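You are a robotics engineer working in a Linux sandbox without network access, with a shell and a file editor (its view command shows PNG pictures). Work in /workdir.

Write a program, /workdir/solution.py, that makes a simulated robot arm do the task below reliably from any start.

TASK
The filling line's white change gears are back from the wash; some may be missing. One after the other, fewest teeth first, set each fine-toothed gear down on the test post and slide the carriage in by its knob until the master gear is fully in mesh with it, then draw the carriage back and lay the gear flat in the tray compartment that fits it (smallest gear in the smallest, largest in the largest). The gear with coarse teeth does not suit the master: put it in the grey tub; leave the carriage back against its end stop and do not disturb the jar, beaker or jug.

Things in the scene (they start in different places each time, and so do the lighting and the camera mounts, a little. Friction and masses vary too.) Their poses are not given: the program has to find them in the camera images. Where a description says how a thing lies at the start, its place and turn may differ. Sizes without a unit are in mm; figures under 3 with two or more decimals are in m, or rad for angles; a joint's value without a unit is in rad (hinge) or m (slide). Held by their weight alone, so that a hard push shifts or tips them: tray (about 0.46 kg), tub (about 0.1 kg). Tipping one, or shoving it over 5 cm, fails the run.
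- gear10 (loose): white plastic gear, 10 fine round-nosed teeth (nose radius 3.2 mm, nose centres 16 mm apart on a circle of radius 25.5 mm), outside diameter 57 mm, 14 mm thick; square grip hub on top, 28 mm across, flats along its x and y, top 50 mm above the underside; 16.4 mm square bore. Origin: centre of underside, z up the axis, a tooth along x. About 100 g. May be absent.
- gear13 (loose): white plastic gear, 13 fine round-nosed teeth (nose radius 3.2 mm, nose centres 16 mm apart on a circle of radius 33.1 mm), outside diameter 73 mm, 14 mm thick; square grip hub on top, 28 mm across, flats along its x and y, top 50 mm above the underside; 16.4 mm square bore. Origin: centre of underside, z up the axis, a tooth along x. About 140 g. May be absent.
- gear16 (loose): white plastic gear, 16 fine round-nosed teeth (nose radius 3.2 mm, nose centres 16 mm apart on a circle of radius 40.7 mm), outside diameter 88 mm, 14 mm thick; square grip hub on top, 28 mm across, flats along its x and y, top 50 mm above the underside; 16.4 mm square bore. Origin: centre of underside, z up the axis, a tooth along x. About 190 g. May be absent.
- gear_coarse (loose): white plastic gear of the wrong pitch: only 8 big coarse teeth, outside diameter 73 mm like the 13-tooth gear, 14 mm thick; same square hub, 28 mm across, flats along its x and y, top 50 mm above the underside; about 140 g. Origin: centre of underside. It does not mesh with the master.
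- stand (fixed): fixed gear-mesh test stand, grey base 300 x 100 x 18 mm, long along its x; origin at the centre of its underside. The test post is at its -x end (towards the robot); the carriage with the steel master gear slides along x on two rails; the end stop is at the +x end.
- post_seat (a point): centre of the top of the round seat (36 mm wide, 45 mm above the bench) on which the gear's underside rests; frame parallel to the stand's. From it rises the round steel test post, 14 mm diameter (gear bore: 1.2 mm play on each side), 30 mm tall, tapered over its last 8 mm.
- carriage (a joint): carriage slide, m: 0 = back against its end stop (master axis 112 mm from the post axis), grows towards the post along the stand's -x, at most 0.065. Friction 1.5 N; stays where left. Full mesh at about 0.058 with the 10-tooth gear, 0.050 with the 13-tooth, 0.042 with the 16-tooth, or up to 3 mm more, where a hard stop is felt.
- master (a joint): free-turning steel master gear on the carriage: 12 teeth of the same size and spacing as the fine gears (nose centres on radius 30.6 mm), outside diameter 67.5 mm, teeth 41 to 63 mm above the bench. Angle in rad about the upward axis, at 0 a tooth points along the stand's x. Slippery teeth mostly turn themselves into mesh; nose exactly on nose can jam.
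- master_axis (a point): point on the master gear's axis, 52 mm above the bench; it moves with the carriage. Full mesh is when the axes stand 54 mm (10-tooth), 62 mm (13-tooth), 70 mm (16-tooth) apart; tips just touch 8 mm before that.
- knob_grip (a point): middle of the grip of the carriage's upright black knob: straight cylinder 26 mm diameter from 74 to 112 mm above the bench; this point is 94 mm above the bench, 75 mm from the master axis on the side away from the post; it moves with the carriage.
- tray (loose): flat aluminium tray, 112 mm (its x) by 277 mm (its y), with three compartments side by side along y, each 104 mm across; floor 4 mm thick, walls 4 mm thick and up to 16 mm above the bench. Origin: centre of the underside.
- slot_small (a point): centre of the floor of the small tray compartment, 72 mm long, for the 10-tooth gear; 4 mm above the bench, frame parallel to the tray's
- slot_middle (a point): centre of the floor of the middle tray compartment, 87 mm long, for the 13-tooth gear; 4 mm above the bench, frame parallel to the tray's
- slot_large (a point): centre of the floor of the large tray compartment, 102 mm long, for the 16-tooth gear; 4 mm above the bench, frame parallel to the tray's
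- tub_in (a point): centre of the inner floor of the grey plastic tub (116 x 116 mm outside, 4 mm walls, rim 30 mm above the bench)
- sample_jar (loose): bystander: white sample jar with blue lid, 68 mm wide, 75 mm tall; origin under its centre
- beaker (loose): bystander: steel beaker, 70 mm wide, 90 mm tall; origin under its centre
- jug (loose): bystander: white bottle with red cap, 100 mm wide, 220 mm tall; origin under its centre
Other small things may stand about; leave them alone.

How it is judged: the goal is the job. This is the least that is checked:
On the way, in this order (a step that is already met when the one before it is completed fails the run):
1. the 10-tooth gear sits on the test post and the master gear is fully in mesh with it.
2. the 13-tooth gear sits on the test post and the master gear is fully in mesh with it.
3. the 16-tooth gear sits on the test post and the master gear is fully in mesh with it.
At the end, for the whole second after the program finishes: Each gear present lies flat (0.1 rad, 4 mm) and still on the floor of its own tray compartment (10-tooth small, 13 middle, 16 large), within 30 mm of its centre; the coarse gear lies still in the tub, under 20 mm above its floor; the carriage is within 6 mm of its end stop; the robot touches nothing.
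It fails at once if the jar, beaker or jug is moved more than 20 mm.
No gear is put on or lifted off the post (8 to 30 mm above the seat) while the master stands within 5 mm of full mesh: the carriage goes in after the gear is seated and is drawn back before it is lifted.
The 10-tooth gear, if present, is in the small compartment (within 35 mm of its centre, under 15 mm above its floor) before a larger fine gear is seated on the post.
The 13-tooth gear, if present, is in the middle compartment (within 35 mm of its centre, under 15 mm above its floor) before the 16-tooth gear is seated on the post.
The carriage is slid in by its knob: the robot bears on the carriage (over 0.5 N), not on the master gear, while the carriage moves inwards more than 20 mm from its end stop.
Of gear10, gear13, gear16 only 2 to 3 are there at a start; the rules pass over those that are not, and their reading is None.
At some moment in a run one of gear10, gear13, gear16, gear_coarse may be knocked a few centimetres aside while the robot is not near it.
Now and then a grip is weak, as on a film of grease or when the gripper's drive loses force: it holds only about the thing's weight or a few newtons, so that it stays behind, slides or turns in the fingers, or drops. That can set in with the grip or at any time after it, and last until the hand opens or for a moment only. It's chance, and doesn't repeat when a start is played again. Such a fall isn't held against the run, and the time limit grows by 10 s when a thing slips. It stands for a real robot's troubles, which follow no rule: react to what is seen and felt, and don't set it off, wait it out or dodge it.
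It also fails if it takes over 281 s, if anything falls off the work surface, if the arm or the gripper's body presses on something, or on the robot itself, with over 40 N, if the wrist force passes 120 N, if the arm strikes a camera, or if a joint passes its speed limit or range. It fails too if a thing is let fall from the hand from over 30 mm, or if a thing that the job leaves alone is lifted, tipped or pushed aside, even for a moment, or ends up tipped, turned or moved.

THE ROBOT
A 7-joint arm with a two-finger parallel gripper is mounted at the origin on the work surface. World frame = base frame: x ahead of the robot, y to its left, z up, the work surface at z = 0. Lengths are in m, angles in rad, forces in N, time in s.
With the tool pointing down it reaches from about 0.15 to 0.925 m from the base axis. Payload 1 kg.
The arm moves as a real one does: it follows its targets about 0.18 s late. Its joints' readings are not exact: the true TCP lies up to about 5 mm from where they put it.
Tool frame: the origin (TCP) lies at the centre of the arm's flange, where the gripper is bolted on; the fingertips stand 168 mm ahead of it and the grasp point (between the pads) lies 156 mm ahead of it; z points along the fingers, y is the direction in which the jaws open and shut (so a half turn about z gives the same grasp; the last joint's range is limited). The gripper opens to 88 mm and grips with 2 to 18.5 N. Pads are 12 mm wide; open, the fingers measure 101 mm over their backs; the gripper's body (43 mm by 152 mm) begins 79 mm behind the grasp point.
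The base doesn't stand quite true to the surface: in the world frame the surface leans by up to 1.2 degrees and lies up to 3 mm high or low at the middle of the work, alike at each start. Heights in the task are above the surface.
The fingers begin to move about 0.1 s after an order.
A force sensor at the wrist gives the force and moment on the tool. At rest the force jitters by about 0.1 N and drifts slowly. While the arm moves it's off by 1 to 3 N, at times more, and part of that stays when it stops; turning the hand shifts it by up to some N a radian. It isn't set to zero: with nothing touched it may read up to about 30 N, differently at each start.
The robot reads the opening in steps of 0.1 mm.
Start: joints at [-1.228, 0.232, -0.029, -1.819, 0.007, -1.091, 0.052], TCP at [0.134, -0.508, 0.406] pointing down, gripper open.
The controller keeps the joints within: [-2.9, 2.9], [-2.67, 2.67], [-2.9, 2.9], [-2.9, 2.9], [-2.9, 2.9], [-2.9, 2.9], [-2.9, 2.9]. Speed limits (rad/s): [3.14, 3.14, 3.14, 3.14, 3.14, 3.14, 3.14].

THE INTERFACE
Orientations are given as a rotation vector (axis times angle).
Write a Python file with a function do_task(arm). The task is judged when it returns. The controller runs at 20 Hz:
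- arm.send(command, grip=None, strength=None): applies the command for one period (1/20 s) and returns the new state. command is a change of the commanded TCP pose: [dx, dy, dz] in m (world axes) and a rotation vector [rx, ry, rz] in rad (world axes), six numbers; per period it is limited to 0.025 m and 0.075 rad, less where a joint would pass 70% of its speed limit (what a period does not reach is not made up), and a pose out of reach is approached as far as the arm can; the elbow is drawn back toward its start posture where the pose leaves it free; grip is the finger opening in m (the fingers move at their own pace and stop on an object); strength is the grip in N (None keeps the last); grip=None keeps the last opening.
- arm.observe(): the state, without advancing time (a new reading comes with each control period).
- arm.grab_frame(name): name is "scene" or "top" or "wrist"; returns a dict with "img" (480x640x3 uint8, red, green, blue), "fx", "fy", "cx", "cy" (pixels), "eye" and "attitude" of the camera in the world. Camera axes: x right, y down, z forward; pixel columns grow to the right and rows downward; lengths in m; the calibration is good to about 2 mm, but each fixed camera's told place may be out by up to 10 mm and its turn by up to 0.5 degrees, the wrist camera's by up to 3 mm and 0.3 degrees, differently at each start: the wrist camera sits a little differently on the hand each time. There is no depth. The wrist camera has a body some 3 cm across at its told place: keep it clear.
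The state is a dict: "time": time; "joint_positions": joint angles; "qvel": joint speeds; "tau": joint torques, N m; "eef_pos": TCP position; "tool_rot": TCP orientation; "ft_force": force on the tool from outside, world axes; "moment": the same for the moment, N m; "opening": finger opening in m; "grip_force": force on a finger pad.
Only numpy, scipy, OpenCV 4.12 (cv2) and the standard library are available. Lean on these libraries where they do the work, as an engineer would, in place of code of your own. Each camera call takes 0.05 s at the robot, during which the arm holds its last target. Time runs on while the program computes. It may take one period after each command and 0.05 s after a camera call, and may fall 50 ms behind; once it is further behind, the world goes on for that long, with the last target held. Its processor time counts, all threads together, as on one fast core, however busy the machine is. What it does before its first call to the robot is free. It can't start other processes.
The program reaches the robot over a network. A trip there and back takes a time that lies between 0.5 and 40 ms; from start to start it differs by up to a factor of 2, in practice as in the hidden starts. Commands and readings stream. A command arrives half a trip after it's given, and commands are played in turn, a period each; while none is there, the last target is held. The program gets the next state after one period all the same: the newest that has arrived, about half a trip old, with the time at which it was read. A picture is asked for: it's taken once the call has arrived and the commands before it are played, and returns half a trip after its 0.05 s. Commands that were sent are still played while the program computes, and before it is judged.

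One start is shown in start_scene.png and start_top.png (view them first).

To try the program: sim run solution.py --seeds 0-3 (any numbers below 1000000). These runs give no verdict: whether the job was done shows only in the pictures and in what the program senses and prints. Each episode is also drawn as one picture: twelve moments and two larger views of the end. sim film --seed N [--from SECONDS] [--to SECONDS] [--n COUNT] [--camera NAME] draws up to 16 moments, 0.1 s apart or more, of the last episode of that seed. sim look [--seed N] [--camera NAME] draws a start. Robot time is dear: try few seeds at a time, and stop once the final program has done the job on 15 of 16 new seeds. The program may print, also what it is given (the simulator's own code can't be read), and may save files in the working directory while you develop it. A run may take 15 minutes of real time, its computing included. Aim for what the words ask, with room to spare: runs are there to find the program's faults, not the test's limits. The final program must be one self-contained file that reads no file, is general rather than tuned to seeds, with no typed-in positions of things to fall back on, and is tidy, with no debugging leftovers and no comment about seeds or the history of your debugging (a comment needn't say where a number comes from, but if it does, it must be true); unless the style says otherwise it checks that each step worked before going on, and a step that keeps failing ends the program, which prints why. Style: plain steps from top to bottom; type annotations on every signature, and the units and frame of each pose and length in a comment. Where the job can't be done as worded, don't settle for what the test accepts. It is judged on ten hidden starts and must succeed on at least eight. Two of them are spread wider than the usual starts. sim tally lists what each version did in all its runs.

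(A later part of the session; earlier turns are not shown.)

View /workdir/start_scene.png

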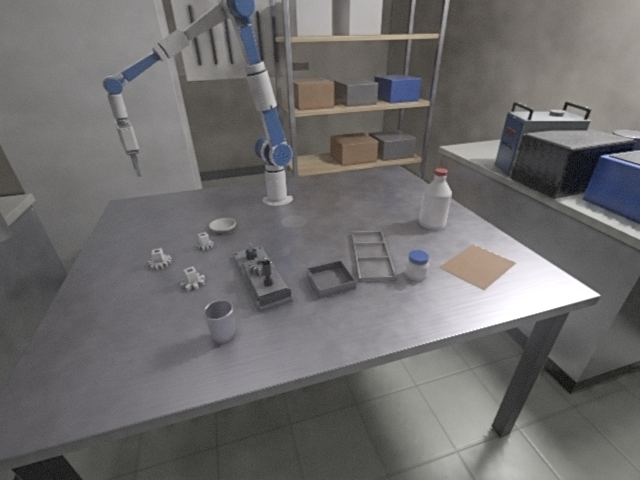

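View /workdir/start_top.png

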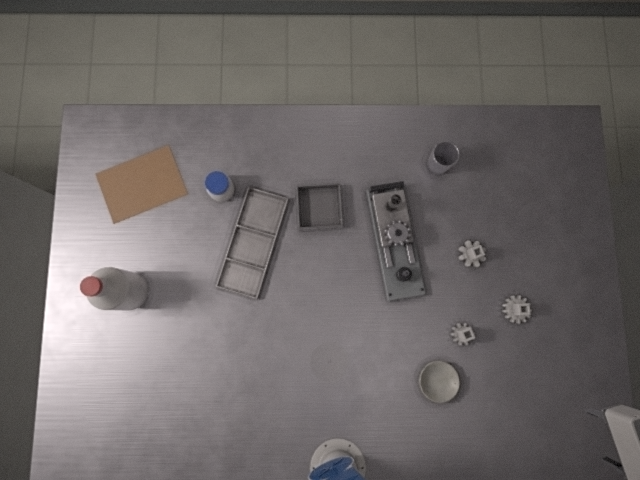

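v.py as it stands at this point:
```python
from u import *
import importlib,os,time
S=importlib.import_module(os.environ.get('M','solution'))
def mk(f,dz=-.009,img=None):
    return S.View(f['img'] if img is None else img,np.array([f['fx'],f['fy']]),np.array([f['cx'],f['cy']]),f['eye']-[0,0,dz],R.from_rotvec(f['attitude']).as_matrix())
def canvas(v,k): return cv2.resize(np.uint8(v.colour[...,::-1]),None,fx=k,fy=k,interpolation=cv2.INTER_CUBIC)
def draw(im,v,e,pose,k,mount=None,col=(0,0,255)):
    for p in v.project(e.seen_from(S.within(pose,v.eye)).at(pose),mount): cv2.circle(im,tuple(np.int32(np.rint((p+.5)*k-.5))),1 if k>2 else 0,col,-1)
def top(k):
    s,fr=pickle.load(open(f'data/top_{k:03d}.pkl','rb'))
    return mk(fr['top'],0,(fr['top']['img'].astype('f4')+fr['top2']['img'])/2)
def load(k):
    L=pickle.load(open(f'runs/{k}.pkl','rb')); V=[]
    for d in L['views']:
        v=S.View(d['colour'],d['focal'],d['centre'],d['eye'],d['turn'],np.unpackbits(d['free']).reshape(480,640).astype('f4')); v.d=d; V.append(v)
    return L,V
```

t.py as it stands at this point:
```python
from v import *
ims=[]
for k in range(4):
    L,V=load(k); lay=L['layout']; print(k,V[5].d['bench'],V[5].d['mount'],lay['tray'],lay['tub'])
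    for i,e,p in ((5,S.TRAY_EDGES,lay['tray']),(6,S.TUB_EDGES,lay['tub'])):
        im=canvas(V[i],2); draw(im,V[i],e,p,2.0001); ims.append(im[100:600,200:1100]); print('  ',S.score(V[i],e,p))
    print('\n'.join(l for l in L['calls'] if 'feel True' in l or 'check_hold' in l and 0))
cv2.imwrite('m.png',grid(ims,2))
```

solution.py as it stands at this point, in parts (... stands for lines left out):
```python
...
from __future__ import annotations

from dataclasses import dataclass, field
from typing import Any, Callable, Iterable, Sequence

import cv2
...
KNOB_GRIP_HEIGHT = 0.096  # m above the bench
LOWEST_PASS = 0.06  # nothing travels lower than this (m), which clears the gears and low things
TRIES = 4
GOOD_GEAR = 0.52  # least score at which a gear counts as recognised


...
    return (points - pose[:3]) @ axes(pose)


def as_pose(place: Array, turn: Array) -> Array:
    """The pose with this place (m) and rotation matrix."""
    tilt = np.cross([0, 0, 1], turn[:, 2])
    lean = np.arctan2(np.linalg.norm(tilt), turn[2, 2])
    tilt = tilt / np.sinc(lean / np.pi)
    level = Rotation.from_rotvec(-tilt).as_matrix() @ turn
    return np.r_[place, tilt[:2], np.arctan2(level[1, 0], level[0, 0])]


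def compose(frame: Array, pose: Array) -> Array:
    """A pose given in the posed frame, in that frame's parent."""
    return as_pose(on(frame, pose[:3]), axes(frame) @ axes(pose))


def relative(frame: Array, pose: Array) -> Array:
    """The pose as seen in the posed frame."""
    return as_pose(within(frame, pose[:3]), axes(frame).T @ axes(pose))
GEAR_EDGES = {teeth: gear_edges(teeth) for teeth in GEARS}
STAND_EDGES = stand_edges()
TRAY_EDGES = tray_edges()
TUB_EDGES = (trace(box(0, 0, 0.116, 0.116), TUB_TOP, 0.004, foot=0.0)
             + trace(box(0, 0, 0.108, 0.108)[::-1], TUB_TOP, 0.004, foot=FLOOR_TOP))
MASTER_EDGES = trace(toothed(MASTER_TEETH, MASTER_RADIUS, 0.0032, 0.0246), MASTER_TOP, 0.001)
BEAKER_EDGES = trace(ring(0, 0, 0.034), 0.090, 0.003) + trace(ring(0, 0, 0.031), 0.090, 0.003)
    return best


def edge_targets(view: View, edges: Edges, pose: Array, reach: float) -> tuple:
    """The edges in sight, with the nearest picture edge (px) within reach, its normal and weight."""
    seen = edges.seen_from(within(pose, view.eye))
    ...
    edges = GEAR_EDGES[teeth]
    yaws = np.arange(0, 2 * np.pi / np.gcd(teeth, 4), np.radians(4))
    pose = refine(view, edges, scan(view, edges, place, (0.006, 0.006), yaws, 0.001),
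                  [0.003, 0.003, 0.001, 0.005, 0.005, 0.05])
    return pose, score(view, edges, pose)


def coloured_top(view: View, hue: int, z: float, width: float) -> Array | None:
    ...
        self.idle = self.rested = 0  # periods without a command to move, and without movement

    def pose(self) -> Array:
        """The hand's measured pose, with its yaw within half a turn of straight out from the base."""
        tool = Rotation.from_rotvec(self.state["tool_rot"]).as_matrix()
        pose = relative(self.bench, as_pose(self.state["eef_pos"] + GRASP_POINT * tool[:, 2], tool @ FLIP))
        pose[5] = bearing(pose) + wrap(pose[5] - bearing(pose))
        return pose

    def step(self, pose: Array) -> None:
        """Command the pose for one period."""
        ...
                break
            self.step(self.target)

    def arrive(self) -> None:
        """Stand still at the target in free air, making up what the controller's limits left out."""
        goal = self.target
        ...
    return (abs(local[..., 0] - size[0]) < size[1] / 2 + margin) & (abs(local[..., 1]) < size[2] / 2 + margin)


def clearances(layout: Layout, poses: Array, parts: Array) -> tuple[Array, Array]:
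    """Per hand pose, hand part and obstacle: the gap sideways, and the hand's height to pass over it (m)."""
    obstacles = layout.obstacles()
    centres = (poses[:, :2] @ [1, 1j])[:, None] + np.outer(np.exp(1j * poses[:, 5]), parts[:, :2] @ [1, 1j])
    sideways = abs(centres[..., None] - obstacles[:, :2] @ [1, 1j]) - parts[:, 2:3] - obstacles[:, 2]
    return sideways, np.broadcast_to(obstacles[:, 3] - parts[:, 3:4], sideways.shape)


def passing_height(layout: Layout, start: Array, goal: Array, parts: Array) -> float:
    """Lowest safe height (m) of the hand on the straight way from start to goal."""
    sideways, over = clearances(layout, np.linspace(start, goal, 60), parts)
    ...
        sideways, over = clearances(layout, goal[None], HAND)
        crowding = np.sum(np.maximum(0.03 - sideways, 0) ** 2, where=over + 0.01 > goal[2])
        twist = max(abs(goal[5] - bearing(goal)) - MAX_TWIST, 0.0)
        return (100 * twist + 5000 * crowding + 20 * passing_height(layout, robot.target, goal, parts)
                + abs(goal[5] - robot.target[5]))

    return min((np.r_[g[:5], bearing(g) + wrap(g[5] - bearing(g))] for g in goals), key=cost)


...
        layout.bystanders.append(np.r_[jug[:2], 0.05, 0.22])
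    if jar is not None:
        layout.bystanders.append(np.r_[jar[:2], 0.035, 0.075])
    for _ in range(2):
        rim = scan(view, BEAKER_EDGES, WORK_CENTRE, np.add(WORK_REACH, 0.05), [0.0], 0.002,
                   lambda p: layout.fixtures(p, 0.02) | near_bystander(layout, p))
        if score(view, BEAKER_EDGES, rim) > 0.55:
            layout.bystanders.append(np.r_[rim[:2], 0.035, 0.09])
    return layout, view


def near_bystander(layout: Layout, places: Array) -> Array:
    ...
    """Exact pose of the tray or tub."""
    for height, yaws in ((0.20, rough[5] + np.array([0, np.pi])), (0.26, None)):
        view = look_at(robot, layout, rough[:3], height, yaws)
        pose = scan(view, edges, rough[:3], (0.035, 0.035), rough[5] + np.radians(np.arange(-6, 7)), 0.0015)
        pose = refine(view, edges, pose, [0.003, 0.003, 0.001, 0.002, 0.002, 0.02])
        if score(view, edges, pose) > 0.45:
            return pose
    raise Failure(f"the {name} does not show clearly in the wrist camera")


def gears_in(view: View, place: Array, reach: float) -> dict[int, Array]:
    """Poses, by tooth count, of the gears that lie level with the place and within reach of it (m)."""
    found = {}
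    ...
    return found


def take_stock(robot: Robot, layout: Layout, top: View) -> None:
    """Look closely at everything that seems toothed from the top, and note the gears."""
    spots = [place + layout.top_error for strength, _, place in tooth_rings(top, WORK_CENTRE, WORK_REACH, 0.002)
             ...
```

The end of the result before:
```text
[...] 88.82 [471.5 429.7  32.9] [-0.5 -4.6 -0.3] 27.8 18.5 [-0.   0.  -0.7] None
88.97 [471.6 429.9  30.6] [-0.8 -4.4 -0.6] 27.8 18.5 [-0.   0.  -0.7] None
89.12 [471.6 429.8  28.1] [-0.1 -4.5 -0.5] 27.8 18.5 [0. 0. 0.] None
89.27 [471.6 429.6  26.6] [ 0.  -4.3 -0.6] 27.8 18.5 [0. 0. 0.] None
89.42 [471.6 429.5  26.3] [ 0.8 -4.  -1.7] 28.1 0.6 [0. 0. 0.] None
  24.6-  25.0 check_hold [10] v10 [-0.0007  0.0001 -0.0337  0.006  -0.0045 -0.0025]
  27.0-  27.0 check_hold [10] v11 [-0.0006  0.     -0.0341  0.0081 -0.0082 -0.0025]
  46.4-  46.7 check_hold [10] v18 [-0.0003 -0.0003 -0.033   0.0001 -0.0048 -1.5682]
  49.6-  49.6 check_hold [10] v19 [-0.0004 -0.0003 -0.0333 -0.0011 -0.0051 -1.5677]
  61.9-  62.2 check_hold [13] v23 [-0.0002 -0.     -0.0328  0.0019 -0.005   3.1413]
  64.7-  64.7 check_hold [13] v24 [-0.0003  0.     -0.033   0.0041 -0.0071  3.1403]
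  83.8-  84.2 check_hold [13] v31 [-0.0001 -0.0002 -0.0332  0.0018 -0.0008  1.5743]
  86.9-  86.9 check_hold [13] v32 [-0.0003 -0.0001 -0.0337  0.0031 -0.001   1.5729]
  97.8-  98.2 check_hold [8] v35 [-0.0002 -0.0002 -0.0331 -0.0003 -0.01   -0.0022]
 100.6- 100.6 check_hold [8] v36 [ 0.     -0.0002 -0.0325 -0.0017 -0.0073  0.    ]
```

```bash
cd /workdir; python3 - <<'E'
s=open('solution.py').read()
def rep(a,b):
    global s
    assert s.count(a)==1,(a,s.count(a)); s=s.replace(a,b)
def cut(a,b,new):
    global s
    i=s.index(a); j=s.index(b) if b else len(s); s=s[:i]+new+s[j:]
cut('def scan(','def edge_targets(','''def matches(view: View, edges: Edges, centre: Array, reach: Sequence[float], turns: Iterable[Sequence[float]],
            step: float, avoid: Callable[[Array], Array] | None = None) -> list[tuple[float, Array]]:
    """For each turn (two tilts and yaw), the fit and pose at which the edge directions correlate best.

    The poses are level with the centre and within reach of it, on a grid of this step (all m).
    """
    z = centre[2] + float(np.median(edges.points[:, 2]))
    half = int((np.linalg.norm(edges.points[:, :2], axis=1).max() + 0.015) / step)
    grid, pixels = view.plan(centre, np.add(reach, half * step), z, step)
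    slope = slopes(sample(view.grey, pixels)) @ np.array([1, 1j], np.complex64)
    valid = cv2.erode(sample(view.free, pixels), np.ones((7, 7)))
    doubled = valid * slope ** 2 / (abs(slope) ** 2 + 16)
    directions = np.dstack([doubled.real, doubled.imag]).astype(np.float32)
    places = grid[half:-half, half:-half]
    allowed = None if avoid is None else np.uint8(~avoid(places))
    found = []
    for turn in turns:
        pose = np.r_[centre, turn]
        seen = edges.seen_from(within(pose, view.eye))
        points, normals = seen.at(pose), seen.normals @ axes(pose).T
        points = view.eye + (points - view.eye) * ((z - view.eye[2]) / (points[:, 2:] - view.eye[2]))
        cells = np.clip(np.rint((points[:, :2] - pose[:2]) / step).astype(int) + half, 0, 2 * half)
        angle = np.arctan2(normals[:, 1], normals[:, 0])
        template = np.zeros((2 * half + 1, 2 * half + 1, 2), np.float32)
        np.add.at(template, (cells[:, 1], cells[:, 0]), heading(2 * angle)[:, :2] / len(angle))
        _, fit, _, (column, row) = cv2.minMaxLoc(cv2.matchTemplate(directions, template, cv2.TM_CCORR), allowed)
        found.append((fit, np.r_[places[row, column, :2], pose[2:]]))
    return found


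def scan(view: View, edges: Edges, centre: Array, reach: Sequence[float], yaws: Iterable[float],
         step: float, avoid: Callable[[Array], Array] | None = None) -> Array:
    """Best upright pose at one of the yaws, level with the centre and within reach of it (m)."""
    return max(matches(view, edges, centre, reach, ((0, 0, yaw) for yaw in yaws), step, avoid), key=itemgetter(0))[1]


''')
rep('from typing','from operator import itemgetter\nfrom typing')
rep('trace(box(0, 0, 0.116, 0.116), TUB_TOP, 0.004, foot=0.0)','trace(box(0, 0, 0.116, 0.116), TUB_TOP, 0.004, shade=1)')
rep('TUB_TOP, 0.004, foot=FLOOR_TOP))','TUB_TOP, 0.004, shade=1))')
rep('''                  [0.003, 0.003, 0.001, 0.005, 0.005, 0.05])
    return pose, score(view, edges, pose)
''','''                  [0.003, 0.003, 0.002, 0.02, 0.02, 0.05])
    return pose, score(view, edges, pose)


def fit_askew(view: View, teeth: int, place: Array, reach: float) -> tuple[Array, float]:
    """Pose and score of a gear within reach (m) of the place that may lie tilted or on top of something."""
    edges, pitch = GEAR_EDGES[teeth], 2 * np.pi / teeth
    rim = edges.take(edges.points[:, 2] == DISC_TOP)
    tilts = [(0.0, 0.0)] + [lean * heading(2 * np.pi * k / count)[:2]
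                            for lean, count in ((0.3, 6), (0.6, 12)) for k in range(count)]
    turns = [(*tilt, pitch * k / 5) for tilt in tilts for k in range(5)]
    trials = []
    for z in (0.005, 0.025, 0.045, 0.07):
        found = matches(view, rim, np.r_[place[:2], z], (reach, reach), turns, 0.0015)
        trials += [pose for _, pose in sorted(found, key=itemgetter(0))[-3:]]
    spread, hub_turns = [0.005, 0.005, 0.01, 0.15, 0.15, 0.1], np.outer(np.arange(teeth), [0, 0, 0, 0, 0, pitch])
    poses = []
    for pose in trials:
        pose = max(refine(view, rim, pose, spread) + hub_turns, key=lambda p: score(view, edges, p))
        poses.append(refine(view, edges, refine(view, edges, pose, spread), spread))
    return max(((pose, score(view, edges, pose)) for pose in poses), key=itemgetter(1))
''')
cut('def clearances(','def passing_height(','''def clearances(layout: Layout, poses: Array, parts: Array) -> tuple[Array, Array]:
    """Per hand pose, hand part and obstacle: the gap sideways, and the hand's height to pass over it (m)."""
    obstacles = layout.obstacles()
    offsets = parts[:, [0, 1, 3]] @ axes(poses).transpose(0, 2, 1)
    apart = np.linalg.norm((poses[:, None, :2] + offsets[..., :2])[:, :, None] - obstacles[:, :2], axis=-1)
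    return apart - parts[:, 2:3] - obstacles[:, 2], obstacles[:, 3] - offsets[..., 2:]


''')
rep('''        return (100 * twist + 5000''','''        stretch = max(abs(np.hypot(*goal[:2]) - np.mean(REACH)) - np.ptp(REACH) / 2, 0.0)
        return (100 * twist + 1000 * stretch + 5000''')
rep('DOWN = ','REACH = (0.25, 0.85)  # m from the base axis within which the hand works comfortably\nDOWN = ')
rep('''    for _ in range(2):
        rim = scan(view, BEAKER_EDGES, WORK_CENTRE, np.add(WORK_REACH, 0.05), [0.0], 0.002,
                   lambda p: layout.fixtures(p, 0.02) | near_bystander(layout, p))
        if score(view, BEAKER_EDGES, rim) > 0.55:
            layout.bystanders.append(np.r_[rim[:2], 0.035, 0.09])
    return layout, view
''','''    beaker = scan(view, BEAKER_EDGES, WORK_CENTRE, np.add(WORK_REACH, 0.05), [0.0], 0.002,
                  lambda p: layout.fixtures(p, 0.02) | near_bystander(layout, p))
    if score(view, BEAKER_EDGES, beaker) > 0.5:
        layout.bystanders.append(np.r_[beaker[:2], 0.035, 0.09])
    return layout, view
''')
rep('''        pose = scan(view, edges, rough[:3], (0.035, 0.035), rough[5] + np.radians(np.arange(-6, 7)), 0.0015)
        pose = refine(view, edges, pose, [0.003, 0.003, 0.001, 0.002, 0.002, 0.02])
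''','''        trials = [scan(view, edges, rough[:3] + [0, 0, rise], (0.035, 0.035),
                       rough[5] + np.radians(np.arange(-6, 7, 1.5)), 0.0015) for rise in (-0.005, 0.0, 0.005)]
        pose = max((refine(view, edges, trial, [0.003, 0.003, 0.002, 0.002, 0.002, 0.02]) for trial in trials),
                   key=lambda trial: score(view, edges, trial))
''')
cut('def take_stock(',None,'''def toothed_spots(layout: Layout, top: View) -> list[Array]:
    """Places (m) within the arm's reach that look toothed from the top, likeliest first."""
    spots = [place + layout.top_error for strength, _, place in tooth_rings(top, WORK_CENTRE, WORK_REACH, 0.002)
             if strength > 0.3]
    return [spot for spot in spots if REACH[0] < np.hypot(*spot[:2]) < REACH[1] and not near_bystander(layout, spot)]


def take_stock(robot: Robot, layout: Layout, top: View) -> None:
    """Look closely at everything that seems toothed from the top, and note the gears."""
    for spot in [spot for spot in toothed_spots(layout, top) if not layout.fixtures(spot, 0.015)][:6]:
        for height, reach in ((0.13, 0.11), (WIDE_LOOK, 0.2)):
            if len(layout.gears) < len(GEARS) and all(gap(spot, pose) > 0.06 for pose in layout.gears.values()):
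                layout.gears |= gears_in(look_at(robot, layout, spot, height), spot, reach)
    if COARSE not in layout.gears or len(layout.gears) < 3:
        raise Failure(f"too few gears found: only those with {sorted(layout.gears)} teeth")


def whereabouts(robot: Robot, layout: Layout, teeth: int) -> Iterator[Array]:
    """Places (m) where the gear may be, searching ever farther from where it was last."""
    last = layout.gears[teeth][:3]
    yield last
    below = last * [1, 1, 0]
    view = look_at(robot, layout, below, WIDE_LOOK)
    if teeth in (seen := gears_in(view, below, 0.2)):
        yield seen[teeth][:3]
    yield fit_askew(view, teeth, below, 0.13)[0][:3]
    travel(robot, layout, layout.park)
    others = [pose for count, pose in layout.gears.items() if count != teeth]
    spots = [spot for spot in toothed_spots(layout, robot.look("top", 3)) if all(gap(spot, p) > 0.03 for p in others)]
    yield from spots[:4]


def find_gear(robot: Robot, layout: Layout, teeth: int) -> Array:
    """Pose of the gear, from a close look straight down on it."""
    for place in whereabouts(robot, layout, teeth):
        for _ in range(2):
            view = look_at(robot, layout, place, place[2] + 0.10)
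            pose = gears_in(view, place, 0.09).get(teeth)
            if pose is None or score(view, GEAR_EDGES[teeth], pose) < SURE_GEAR:
                pose, fit = fit_askew(view, teeth, place, 0.05)
                if fit < GOOD_GEAR:
                    break
            layout.gears[teeth] = pose
            if gap(pose, place) < 0.03:
                return pose
            place = pose[:3]
    raise Failure(f"the {teeth}-tooth gear is not to be found with its hub up")


# ---------------------------------------------------------------- handling gears

def lean(pose: Array) -> float:
    """How far (rad) the pose is tilted."""
    return float(np.hypot(pose[3], pose[4]))


def lies_at(gear: Array, place: Array, tolerance: float) -> bool:
    """Whether the gear lies flat at about the place's height and within the tolerance (m) of it."""
    return gap(gear, place) < tolerance and abs(gear[2] - place[2]) < 0.007 and lean(gear) < 0.07


def hand_for(gear: Array, hold: Array) -> Array:
    """The hand pose that brings the gear to this pose; hold is the gear's pose in the hand frame."""
    if lean(hold) < TILT_NOISE:
        hold = hold * [1, 1, 1, 0, 0, 1]
    return unwound(compose(gear, relative(hold, np.zeros(6))))


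def grasp(robot: Robot, layout: Layout, gear: Array) -> Array:
    """Close on the hub of the gear at this pose; returns the gear's pose in the hand frame."""
    if lean(gear) < TILT_NOISE:
        gear = gear * [1, 1, 1, 0, 0, 1]
    axis = axes(gear)[:, 2]
    goal = pick_goal(robot, layout, (compose(gear, upright((0, 0), quarter * np.pi / 2, GRIP_HEIGHT))
                                     for quarter in range(4)))
    travel(robot, layout, goal + np.r_[0.038 * axis, 0, 0, 0])
    robot.tare()
    if robot.feel(-axis, [(0.038, 0.045)], 7.0):
        raise Retry("the fingers struck something on the way down")
    if abs(robot.fingers(0.0) - HUB_WIDTH) > 0.003:
        raise Retry("the fingers did not close on the hub")
    robot.carrying = True
    hold = relative(robot.pose(), gear)
    return np.r_[hold[0], 0.0, hold[2], 0.0, 0.0, np.pi / 2 * round(hold[5] / (np.pi / 2))]


def check_hold(robot: Robot, teeth: int, hold: Array) -> Array:
    """The gear's pose in the hand frame, measured anew; it may have slid or swung between the pads."""
    view, edges, hand = robot.look(), GEAR_EDGES[teeth], robot.pose()
    pose = refine(view, edges, compose(hand, hold), [0.002, 0.002, 0.002, 0.01, 0.01, 0.01])
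    fit = score(view, edges, pose)
    hanging = np.array([upright((x, 0), hold[5], z) for x in np.arange(-0.004, 0.0041, 0.002)
                        for z in np.arange(-0.062, -0.024, 0.002)])
    trials = []
    for swing in np.arange(-0.3, 0.31, 0.075):
        poses = compose(compose(hand, np.array([0, 0, 0, 0, swing, 0])), hanging)
        fits = agreement(view, edges, poses)
        trials.append((fits.max(), poses[fits.argmax()]))
    slipped = refine(view, edges, max(trials, key=itemgetter(0))[1], [0.002, 0.002, 0.002, 0.04, 0.04, 0.04])
    if score(view, edges, slipped) > fit + 0.03:
        pose, fit = slipped, score(view, edges, slipped)
    if fit < 0.38:
        raise Retry("the gear does not hang in the fingers as it should")
    return relative(hand, pose)


def pick_up(robot: Robot, layout: Layout, teeth: int, gear: Array) -> Array:
    """Lift the gear that lies at this pose; returns its pose in the hand frame."""
    gripped = grasp(robot, layout, gear)
    robot.move_z(robot.target[2] + 0.042, 0.08)
    hold = check_hold(robot, teeth, gripped)
    if hold[2] < gripped[2] - 0.005:
        raise Retry("the gear is sliding in the fingers")
    return hold


def carry(robot: Robot, layout: Layout, teeth: int, hold: Array, gears: Iterable[Array]) -> tuple[Array, Array]:
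    """Bring the held gear to the handiest of these poses; returns that pose and the gear's in the hand frame."""
    parts, gears = np.vstack([HAND, [hold[0], hold[1], sum(GEARS[teeth][:2]), hold[2]]]), list(gears)
    goal = pick_goal(robot, layout, (hand_for(gear, hold) for gear in gears), parts)
    try:
        travel(robot, layout, goal, parts)
        hold = check_hold(robot, teeth, hold)
    finally:
        layout.gears[teeth] = upright(robot.pose())
    gear = upright(gears[0], compose(goal, hold)[5], gears[0][2])
    robot.move(hand_for(gear, hold))
    robot.tare()
    return gear, hold


def release(robot: Robot) -> None:
    """Let go and draw the fingers back clear of the hub or knob."""
    robot.fingers(OPEN)
    robot.move(np.r_[on(robot.target, [0, 0, 0.045]), robot.target[3:]], 0.25)


def confirm(robot: Robot, layout: Layout, teeth: int, gear: Array, tolerance: float) -> None:
    """Check that the gear just let go of lies flat, within the tolerance (m) of this pose."""
    layout.gears[teeth] = gear
    view, edges = robot.look(), GEAR_EDGES[teeth]
    pose = refine(view, edges, gear, [0.003, 0.003, 0.003, 0.03, 0.03, 0.05])
    if score(view, edges, pose) < GOOD_GEAR or not lies_at(pose, gear, tolerance):
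        if not lies_at(find_gear(robot, layout, teeth), gear, tolerance):
            raise Retry("the gear does not lie where it was put")


def seat_on_post(robot: Robot, layout: Layout, teeth: int) -> None:
    """Put the gear on the post, turned so that its teeth face the master's gaps."""
    if layout.stand[6] > FULL_MESH[teeth] - 0.018:
        draw_back(robot, layout)
    stand, gear = layout.stand, find_gear(robot, layout, teeth)
    if lies_at(gear, upright(stand, z=SEAT_TOP), 0.004):
        return
    hold = pick_up(robot, layout, teeth, gear)
    master_phase = (layout.master_yaw - stand[5] - np.pi) * MASTER_TEETH / (2 * np.pi)  # in teeth
    yaws = stand[5] + 2 * np.pi / teeth * (np.arange(teeth) + 0.5 - master_phase)
    for aim in ((0, 0), (0, 0), (0.003, 0), (-0.003, 0), (0, 0.003), (0, -0.003)):
        gear, hold = carry(robot, layout, teeth, hold, (upright(stand[:2] + aim, y, POST_TOP + 0.012) for y in yaws))
        depth = gear[2] - SEAT_TOP
        layout.gears[teeth] = seated = upright(stand, gear[5], SEAT_TOP)
        robot.feel(DOWN, [(0.008, 0.04), (0.02, 0.025), (depth - 0.003, 0.045), (depth + 0.005, 0.012)], 7.0)
        if compose(robot.pose(), hold)[2] < SEAT_TOP + 0.012:
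            release(robot)
            return confirm(robot, layout, teeth, seated, 0.004)
    raise Failure(f"the {teeth}-tooth gear will not go down the post")


def lay_down(robot: Robot, layout: Layout, teeth: int) -> None:
    """See to it that the gear lies in its compartment, or the coarse one in the tub."""
    gear = find_gear(robot, layout, teeth)
    vessel, y, rim = (layout.tub, 0.0, TUB_TOP) if teeth == COARSE else (layout.tray, SLOTS[teeth][0], TRAY_TOP)
    place = on(vessel, [0, y, FLOOR_TOP])
    if lies_at(gear, place, 0.02):
        return
    hold = pick_up(robot, layout, teeth, gear)
    depth = rim + 0.012 - FLOOR_TOP
    gear, _ = carry(robot, layout, teeth, hold,
                    (upright(place, yaw, place[2] + depth) for yaw in np.radians(np.arange(0, 360, 10))))
    robot.feel(DOWN, [(depth - 0.005, 0.04), (depth + 0.010, 0.015)], 3.0)
    release(robot)
    confirm(robot, layout, teeth, upright(place, gear[5], place[2]), 0.02)


def turn_gear(robot: Robot, layout: Layout, teeth: int) -> None:
    """Turn the gear on the post by half a tooth."""
    grasp(robot, layout, find_gear(robot, layout, teeth))
    turn = np.copysign(np.pi / teeth, bearing(robot.target) - robot.target[5])
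    robot.move(robot.target + [0, 0, 0, 0, 0, turn])
    robot.settle()
    release(robot)


# ---------------------------------------------------------------- the carriage

def read_stand(robot: Robot, layout: Layout) -> View:
    """Bring the carriage's travel up to date with a wrist picture from where the hand is."""
    view = robot.look()
    stand = follow_stand(view, layout.stand, [0.0007, 0.0007, 0.0003, 0.001, 0.001, 0.001, 0.002])
    if score(view, STAND_EDGES, stand) < 0.35:
        raise Retry("the stand does not show clearly")
    layout.stand = np.r_[layout.stand[:6], stand[6]]
    return view


def go_over_knob(robot: Robot, layout: Layout) -> None:
    """Hover over the knob with the jaws along the slide, and read the carriage's travel."""
    knob = on(layout.stand, [KNOB_X - layout.stand[6], 0, 0])
    travel(robot, layout, pick_goal(robot, layout, (upright(knob, layout.stand[5] + turn, KNOB_TOP + 0.028)
                                                    for turn in (-np.pi / 2, np.pi / 2))))
    read_stand(robot, layout)


def take_knob(robot: Robot, layout: Layout) -> None:
    """Close the fingers on the knob, one before it and one behind, unless they hold it already."""
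    if abs(robot.state["opening"] - KNOB_WIDTH) < 0.004:
        return
    go_over_knob(robot, layout)
    robot.tare()
    robot.move(upright(on(layout.stand, [KNOB_X - layout.stand[6], 0, 0]), robot.target[5], robot.target[2]))
    if robot.feel(DOWN, [(robot.target[2] - KNOB_GRIP_HEIGHT, 0.05)], 7.0):
        raise Retry("the fingers struck the knob")
    if abs(robot.fingers(0.0) - KNOB_WIDTH) > 0.004:
        raise Retry("the fingers did not close on the knob")


def draw_back(robot: Robot, layout: Layout) -> None:
    """Slide the carriage against its end stop and let go of the knob."""
    take_knob(robot, layout)
    distance = layout.stand[6]
    robot.feel(heading(layout.stand[5]), [(distance - 0.003, 0.05), (distance + 0.012, 0.012)], 6.0)
    release(robot)
    view = read_stand(robot, layout)
    if layout.stand[6] > 0.003:
        raise Retry("the carriage did not reach its end stop")
    layout.master_yaw = master_yaw(view, layout.stand)


def mesh(robot: Robot, layout: Layout, teeth: int) -> None:
    """Slide the master gear into full mesh with the gear on the post, up to the hard stop."""
    take_knob(robot, layout)
    distance = FULL_MESH[teeth] - layout.stand[6]
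    stopped = robot.feel(-heading(layout.stand[5]), [(distance - 0.010, 0.05), (distance + 0.012, 0.012)], 7.0)
    robot.pause(0.5)
    read_stand(robot, layout)
    if not stopped:
        raise Retry("no hard stop was felt")
    if layout.stand[6] < FULL_MESH[teeth] - 0.001:
        draw_back(robot, layout)
        turn_gear(robot, layout, teeth)
        raise Retry("the teeth jammed nose on nose")
    print(f"{teeth}-tooth gear in full mesh, carriage at {layout.stand[6] * 1000:.1f} mm")


def leave_carriage_back(robot: Robot, layout: Layout) -> None:
    """See to it that the carriage stands against its end stop."""
    go_over_knob(robot, layout)
    if layout.stand[6] > 0.003:
        draw_back(robot, layout)


# ---------------------------------------------------------------- the job

def persist(step: Callable[..., None], robot: Robot, layout: Layout, *teeth: int) -> None:
    """Carry out the step; when it does not work, set down what is held, let go and start it again."""
    for _ in range(TRIES):
        try:
            return step(robot, layout, *teeth)
        except Retry as trouble:
            print(f"{robot.state['time']:.0f} s, {step.__name__}: {trouble}")
        if robot.carrying:
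            robot.carrying = False
            robot.tare()
            robot.feel(DOWN, [(robot.target[2] - 0.025, 0.03)], 4.0)
        release(robot)
        if step is lay_down:
            measure_vessels(robot, layout)
    raise Failure(f"{step.__name__} did not work in {TRIES} tries")


def do_task(arm: Any) -> None:
    """Do the whole job, or print why it cannot be finished."""
    robot = Robot(arm)
    try:
        robot.fingers(OPEN, wait=False)
        layout, top = survey_from_top(robot)
        measure_stand(robot, layout)
        measure_vessels(robot, layout)
        take_stock(robot, layout, top)
        fine = sorted(set(layout.gears) - {COARSE})
        print(f"fine gears present: {fine}")

        for teeth in fine:
            persist(seat_on_post, robot, layout, teeth)
            persist(mesh, robot, layout, teeth)
            persist(draw_back, robot, layout)
            persist(lay_down, robot, layout, teeth)
        persist(lay_down, robot, layout, COARSE)

        # Last round: whatever is no longer where it was left is put right.
        for teeth in (*fine, COARSE):
            persist(lay_down, robot, layout, teeth)
        persist(leave_carriage_back, robot, layout)
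        print("done: every gear was seen in its place and the carriage at its end stop")
    except Failure as reason:
        print(f"stopped: {reason}")
''')
rep('Iterable, Sequence','Iterable, Iterator, Sequence')
rep('GOOD_GEAR = 0.52  # least score at which a gear counts as recognised','''WIDE_LOOK = 0.26  # hand height (m) for a wide wrist picture
GOOD_GEAR, SURE_GEAR = 0.52, 0.66  # edge scores: a gear counts as recognised; its pose needs no second opinion
TILT_NOISE = 0.04  # measured tilts (rad) under this count as level''')
rep('''    def arrive(self)''','''    def pause(self, seconds: float) -> None:
        """Hold the target for a while."""
        for _ in range(round(seconds / PERIOD)):
            self.step(self.target)

    def arrive(self)''')
rep('''        pose = relative(self.bench, as_pose(self.state["eef_pos"] + GRASP_POINT * tool[:, 2], tool @ FLIP))
        pose[5] = bearing(pose) + wrap(pose[5] - bearing(pose))
        return pose
''','''        return unwound(relative(self.bench, as_pose(self.state["eef_pos"] + GRASP_POINT * tool[:, 2], tool @ FLIP)))
''')
rep('''"""The hand's measured pose, with its yaw within half a turn of straight out from the base."""''','''"""The hand's measured pose."""''')
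rep('(np.r_[g[:5], bearing(g) + wrap(g[5] - bearing(g))] for g in goals)','map(unwound, goals)')
rep('def gap(','''def unwound(pose: Array) -> Array:
    """The hand pose with its yaw within half a turn of straight out from the base."""
    return np.r_[pose[:5], bearing(pose) + wrap(pose[5] - bearing(pose))]


def gap(''')
cut('def as_pose(','def relative(','''def as_pose(place: Array, turn: Array) -> Array:
    """The pose with this place (m) and rotation matrix, or one for each of several."""
    tilt = np.cross([0, 0, 1], turn[..., 2])
    tilt /= np.sinc(np.arctan2(np.linalg.norm(tilt, axis=-1), turn[..., 2, 2]) / np.pi)[..., None]
    level = Rotation.from_rotvec(-tilt).as_matrix() @ turn
    return np.concatenate([place, tilt[..., :2], np.arctan2(level[..., 1, :1], level[..., 0, :1])], -1)


def compose(frame: Array, pose: Array) -> Array:
    """One or several poses given in the posed frame, in that frame's parent."""
    return as_pose(on(frame, pose[..., :3]), axes(frame) @ axes(pose))


''')
rep('def gears_in(','''def measure_vessels(robot: Robot, layout: Layout) -> None:
    """Bring the poses of the tray and the tub up to date."""
    layout.tray = measure_vessel(robot, layout, "tray", TRAY_EDGES, layout.tray)
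    layout.tub = measure_vessel(robot, layout, "tub", TUB_EDGES, layout.tub)


def gears_in(''')
rep('''[lean * heading(2 * np.pi * k / count)[:2]
                            for lean, count''','''[angle * heading(2 * np.pi * k / count)[:2]
                            for angle, count''')
open('solution.py','w').write(s)
E
cat > t.py <<'E'
from v import *
class Rb:
    def __init__(s,v): s.v=v
    def look(s,*a): return s.v
    def pose(s): return s.v.d['hand'] if hasattr(s.v,'d') else np.zeros(6)
ims=[]
for k in range(24):
    v=top(k); lay,_=S.survey_from_top(Rb(v))
    b2=S.scan(v,S.BEAKER_EDGES,S.WORK_CENTRE,np.add(S.WORK_REACH,.05),[0.],.002,lambda p: lay.fixtures(p,.02)|S.near_bystander(lay,p))
    sp=[(round(a,2),n,p[:2].round(2).tolist()) for a,n,p in S.tooth_rings(v,S.WORK_CENTRE,S.WORK_REACH,.002) if a>.27 and not lay.fixtures(p,.015) and not S.near_bystander(lay,p)]
    print(k,lay.tub[:2],[b[:2].round(2).tolist() for b in lay.bystanders],b2[:2],round(S.score(v,S.BEAKER_EDGES,b2),2),[x[:2] for x in sp[:3]],sp[3:])
for k in range(4):
    L,V=load(k); r=Rb(V[6]); S.look_at=lambda *a:V[6]; print(S.measure_vessel(r,None,'t',S.TUB_EDGES,L['layout']['tub']*[1,1,0,0,0,1]),L['layout']['tray'][2])
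L,V=load(3)
for i,n,y in ((12,10,np.pi/2),(13,10,np.pi/2),(24,16,0)):
    for z in (-.033,-.025,-.045):
        t=time.process_time(); print(S.check_hold(Rb(V[i]),n,np.array([0,0,z,0,0,y])),time.process_time()-t)
for i,n,pl in ((10,10,[.53,-.28,0]),(19,10,[.48,-.03,0]),(31,16,[.48,-.03,0]),(31,13,[.48,-.03,0]),(31,10,[.48,-.03,0]),(8,13,[.41,-.19,0]),(8,10,[.41,-.19,0]),(2,13,[.57,-.03,0])):
    t=time.process_time(); print(n,S.fit_askew(V[i],n,np.array(pl),.05),time.process_time()-t)
E
python3 t.py
```

```text
0 [0.649 0.289] [[0.5, 0.59], [0.71, 0.48], [0.75, -0.25]] [ 0.216 -0.248] 0.54 [(0.56, 16), (0.54, 13), (0.46, 8)] [(0.4, 10, [0.54, -0.46])]
1 [0.64  0.116] [[0.49, 0.6], [0.73, 0.37], [0.75, -0.22]] [ 0.194 -0.226] 0.57 [(0.56, 13), (0.51, 8), (0.45, 10)] []
2 [0.598 0.204] [[0.54, 0.54], [0.69, 0.37], [0.79, -0.22]] [ 0.216 -0.246] 0.55 [(0.62, 16), (0.58, 13), (0.51, 8)] [(0.38, 10, [0.55, -0.35]), (0.31, 8, [0.62, 0.58])]
3 [0.676 0.126] [[0.46, 0.55], [0.73, 0.38], [0.76, -0.25]] [ 0.208 -0.258] 0.56 [(0.57, 16), (0.51, 8), (0.41, 10)] []
4 [0.658 0.19 ] [[0.52, 0.52], [0.71, 0.32], [0.74, -0.25]] [ 0.198 -0.244] 0.55 [(0.61, 16), (0.54, 13), (0.51, 8)] [(0.44, 10, [0.53, -0.26]), (0.32, 16, [0.58, -0.07]), (0.32, 8, [0.58, 0.6])]
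5 [0.651 0.177] [[0.55, 0.52], [0.67, 0.35], [0.75, -0.26]] [ 0.206 -0.244] 0.54 [(0.56, 16), (0.52, 8), (0.49, 13)] [(0.39, 10, [0.65, -0.28]), (0.32, 8, [0.63, 0.54])]
6 [0.681 0.085] [[0.47, 0.56], [0.74, 0.29], [0.77, -0.21]] [ 0.216 -0.256] 0.48 [(0.59, 16), (0.52, 8), (0.5, 13)] [(0.4, 10, [0.5, -0.33]), (0.32, 13, [0.55, -0.3])]
7 [0.649 0.202] [[0.5, 0.54], [0.72, 0.32], [0.76, -0.28]] [ 0.216 -0.252] 0.54 [(0.52, 13), (0.49, 8), (0.41, 10)] [(0.29, 8, [0.71, 0.27])]
8 [0.673 0.12 ] [[0.55, 0.55], [0.71, 0.3], [0.75, -0.29]] [ 0.218 -0.254] 0.53 [(0.6, 16), (0.54, 13), (0.52, 8)] [(0.36, 10, [0.58, -0.37])]
9 [0.658 0.198] [[0.49, 0.51], [0.71, 0.35], [0.7, -0.25]] [ 0.216 -0.244] 0.56 [(0.57, 16), (0.54, 13), (0.53, 8)] []
10 [0.607 0.193] [[0.48, 0.59], [0.74, 0.29], [0.75, -0.25]] [ 0.212 -0.248] 0.56 [(0.58, 16), (0.51, 8), (0.46, 10)] [(0.28, 10, [0.4, -0.29]), (0.28, 10, [0.77, -0.31])]
11 [0.541 0.123] [[0.42, 0.55], [0.69, 0.38], [0.7, -0.28]] [ 0.202 -0.252] 0.57 [(0.6, 16), (0.53, 13), (0.46, 10)] [(0.42, 8, [0.36, -0.32]), (0.34, 10, [0.5, -0.29]), (0.33, 13, [0.53, -0.24]), (0.33, 13, [0.44, -0.18])]
12 [0.688 0.126] [[0.51, 0.56], [0.75, 0.37], [0.78, -0.29]] [ 0.2   -0.232] 0.54 [(0.6, 16), (0.59, 13), (0.46, 8)] [(0.42, 10, [0.4, -0.35]), (0.34, 8, [0.75, 0.43])]
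13 [0.676 0.171] [[0.47, 0.53], [0.71, 0.33], [0.75, -0.24]] [ 0.214 -0.242] 0.5 [(0.6, 16), (0.46, 13), (0.45, 8)] [(0.4, 10, [0.54, -0.38]), (0.3, 13, [0.35, -0.29])]
14 [0.607 0.171] [[0.46, 0.54], [0.74, 0.35], [0.68, -0.27]] [ 0.208 -0.244] 0.54 [(0.6, 16), (0.52, 13), (0.48, 10)] [(0.45, 8, [0.57, -0.37]), (0.3, 10, [0.59, -0.15])]
15 [0.64  0.273] [[0.51, 0.56], [0.76, 0.32]] [ 0.726 -0.212] 0.69 [(0.58, 16), (0.52, 13), (0.5, 8)] []
16 [0.577 0.143] [[0.49, 0.56], [0.69, 0.31], [0.73, -0.26]] [ 0.192 -0.248] 0.51 [(0.5, 13), (0.46, 8), (0.36, 10)] [(0.33, 8, [0.7, 0.37]), (0.3, 10, [0.43, -0.37])]
17 [0.66 0.08] [[0.52, 0.57], [0.75, 0.35], [0.78, -0.25]] [ 0.208 -0.24 ] 0.51 [(0.62, 16), (0.53, 13), (0.47, 8)] [(0.37, 10, [0.49, -0.34]), (0.33, 10, [0.43, -0.25])]
18 [0.631 0.207] [[0.55, 0.5], [0.72, 0.33], [0.75, -0.19]] [ 0.212 -0.242] 0.56 [(0.59, 13), (0.48, 8), (0.39, 10)] [(0.34, 8, [0.62, 0.58])]
19 [0.673 0.186] [[0.74, 0.33], [0.74, -0.26]] [ 0.22 -0.24] 0.55 [(0.59, 16), (0.56, 13), (0.47, 8)] [(0.29, 10, [0.4, -0.22]), (0.28, 10, [0.39, -0.33])]
20 [0.588 0.168] [[0.47, 0.58], [0.71, 0.31], [0.71, -0.28]] [ 0.216 -0.26 ] 0.5 [(0.52, 13), (0.51, 8), (0.45, 10)] []
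21 [0.574 0.118] [[0.76, 0.28], [0.75, -0.24]] [ 0.216 -0.24 ] 0.52 [(0.56, 16), (0.49, 8), (0.39, 10)] [(0.29, 8, [0.2, -0.31]), (0.29, 10, [0.54, -0.25])]
22 [0.595 0.119] [[0.54, 0.56], [0.74, 0.28], [0.76, -0.24]] [ 0.394 -0.17 ] 0.47 [(0.58, 16), (0.48, 13), (0.48, 10)] [(0.42, 8, [0.34, -0.44])]
23 [0.679 0.201] [[0.5, 0.54], [0.72, 0.34], [0.77, -0.27]] [ 0.216 -0.254] 0.52 [(0.6, 16), (0.59, 13), (0.5, 8)] [(0.46, 10, [0.48, -0.46]), (0.32, 13, [0.48, -0.41])]
[ 0.6403  0.2909 -0.0069 -0.      0.      1.3716] -0.002928832620921033
[ 0.648   0.1003  0.0001 -0.0001  0.      0.0134] 0.00034782446510067135
[ 0.5878  0.2025 -0.0043 -0.     -0.      1.4274] -0.002396098410542788
[ 0.6742  0.1334 -0.005   0.      0.      0.0019] -0.001852940807469974
[-0.0006 -0.     -0.0339  0.0029 -0.0002  1.5684] 0.09242182399999876
[-0.0005  0.0001 -0.0337  0.006   0.0011  1.5635] 0.0939186650000039
[-0.0005  0.0001 -0.0337  0.006   0.0011  1.5635] 0.09636498500000101
[-0.0004 -0.0002 -0.0335 -0.0005  0.0016  1.5692] 0.09725478400000043
[-0.0004 -0.0002 -0.0333 -0.0001  0.0041  1.5683] 0.09380807699999849
[-0.0004 -0.0002 -0.0333 -0.0001  0.0041  1.5683] 0.09075989899999826
[-0.0007 -0.0003 -0.0325 -0.0039  0.0044 -0.0002] 0.13016367899999892
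[-0.0007 -0.0004 -0.0324 -0.0048  0.005   0.0002] 0.1330566520000005
[-0.0007 -0.0004 -0.0324 -0.0048  0.005   0.0002] 0.12994643600000444
10 (array([ 0.536 , -0.2877,  0.0003, -0.0021,  0.002 ,  1.4929]), 0.7621700415698714) 1.2873723300000037
10 (array([ 0.4771, -0.0358,  0.0433, -0.0032,  0.0033,  1.6209]), 0.7463564739776186) 1.6399576669999973
16 (array([ 0.4765, -0.0348,  0.0439, -0.0064,  0.0009,  4.9211]), 0.7964081120920083) 2.804659930999996
13 (array([ 0.4739, -0.0127,  0.0416,  0.6473,  0.0931,  4.7372]), 0.3246468099270453) 2.590598865000004
10 (array([ 0.4803, -0.0183,  0.0452,  0.1065, -0.1373,  1.997 ]), 0.28190602765830647) 2.1230673159999967
13 (array([ 0.4125, -0.1946, -0.0181, -0.0162, -0.6559,  5.9928]), 0.28350655346679393) 2.4471553839999984
10 (array([ 0.406 , -0.1923, -0.0031, -0.0207,  0.0457,  1.2119]), 0.4140215595203495) 2.1603791799999925
13 (array([ 0.5688, -0.0327,  0.0416, -0.0153,  0.126 ,  1.8836]), 0.35398492872616383) 2.238903715999996
```

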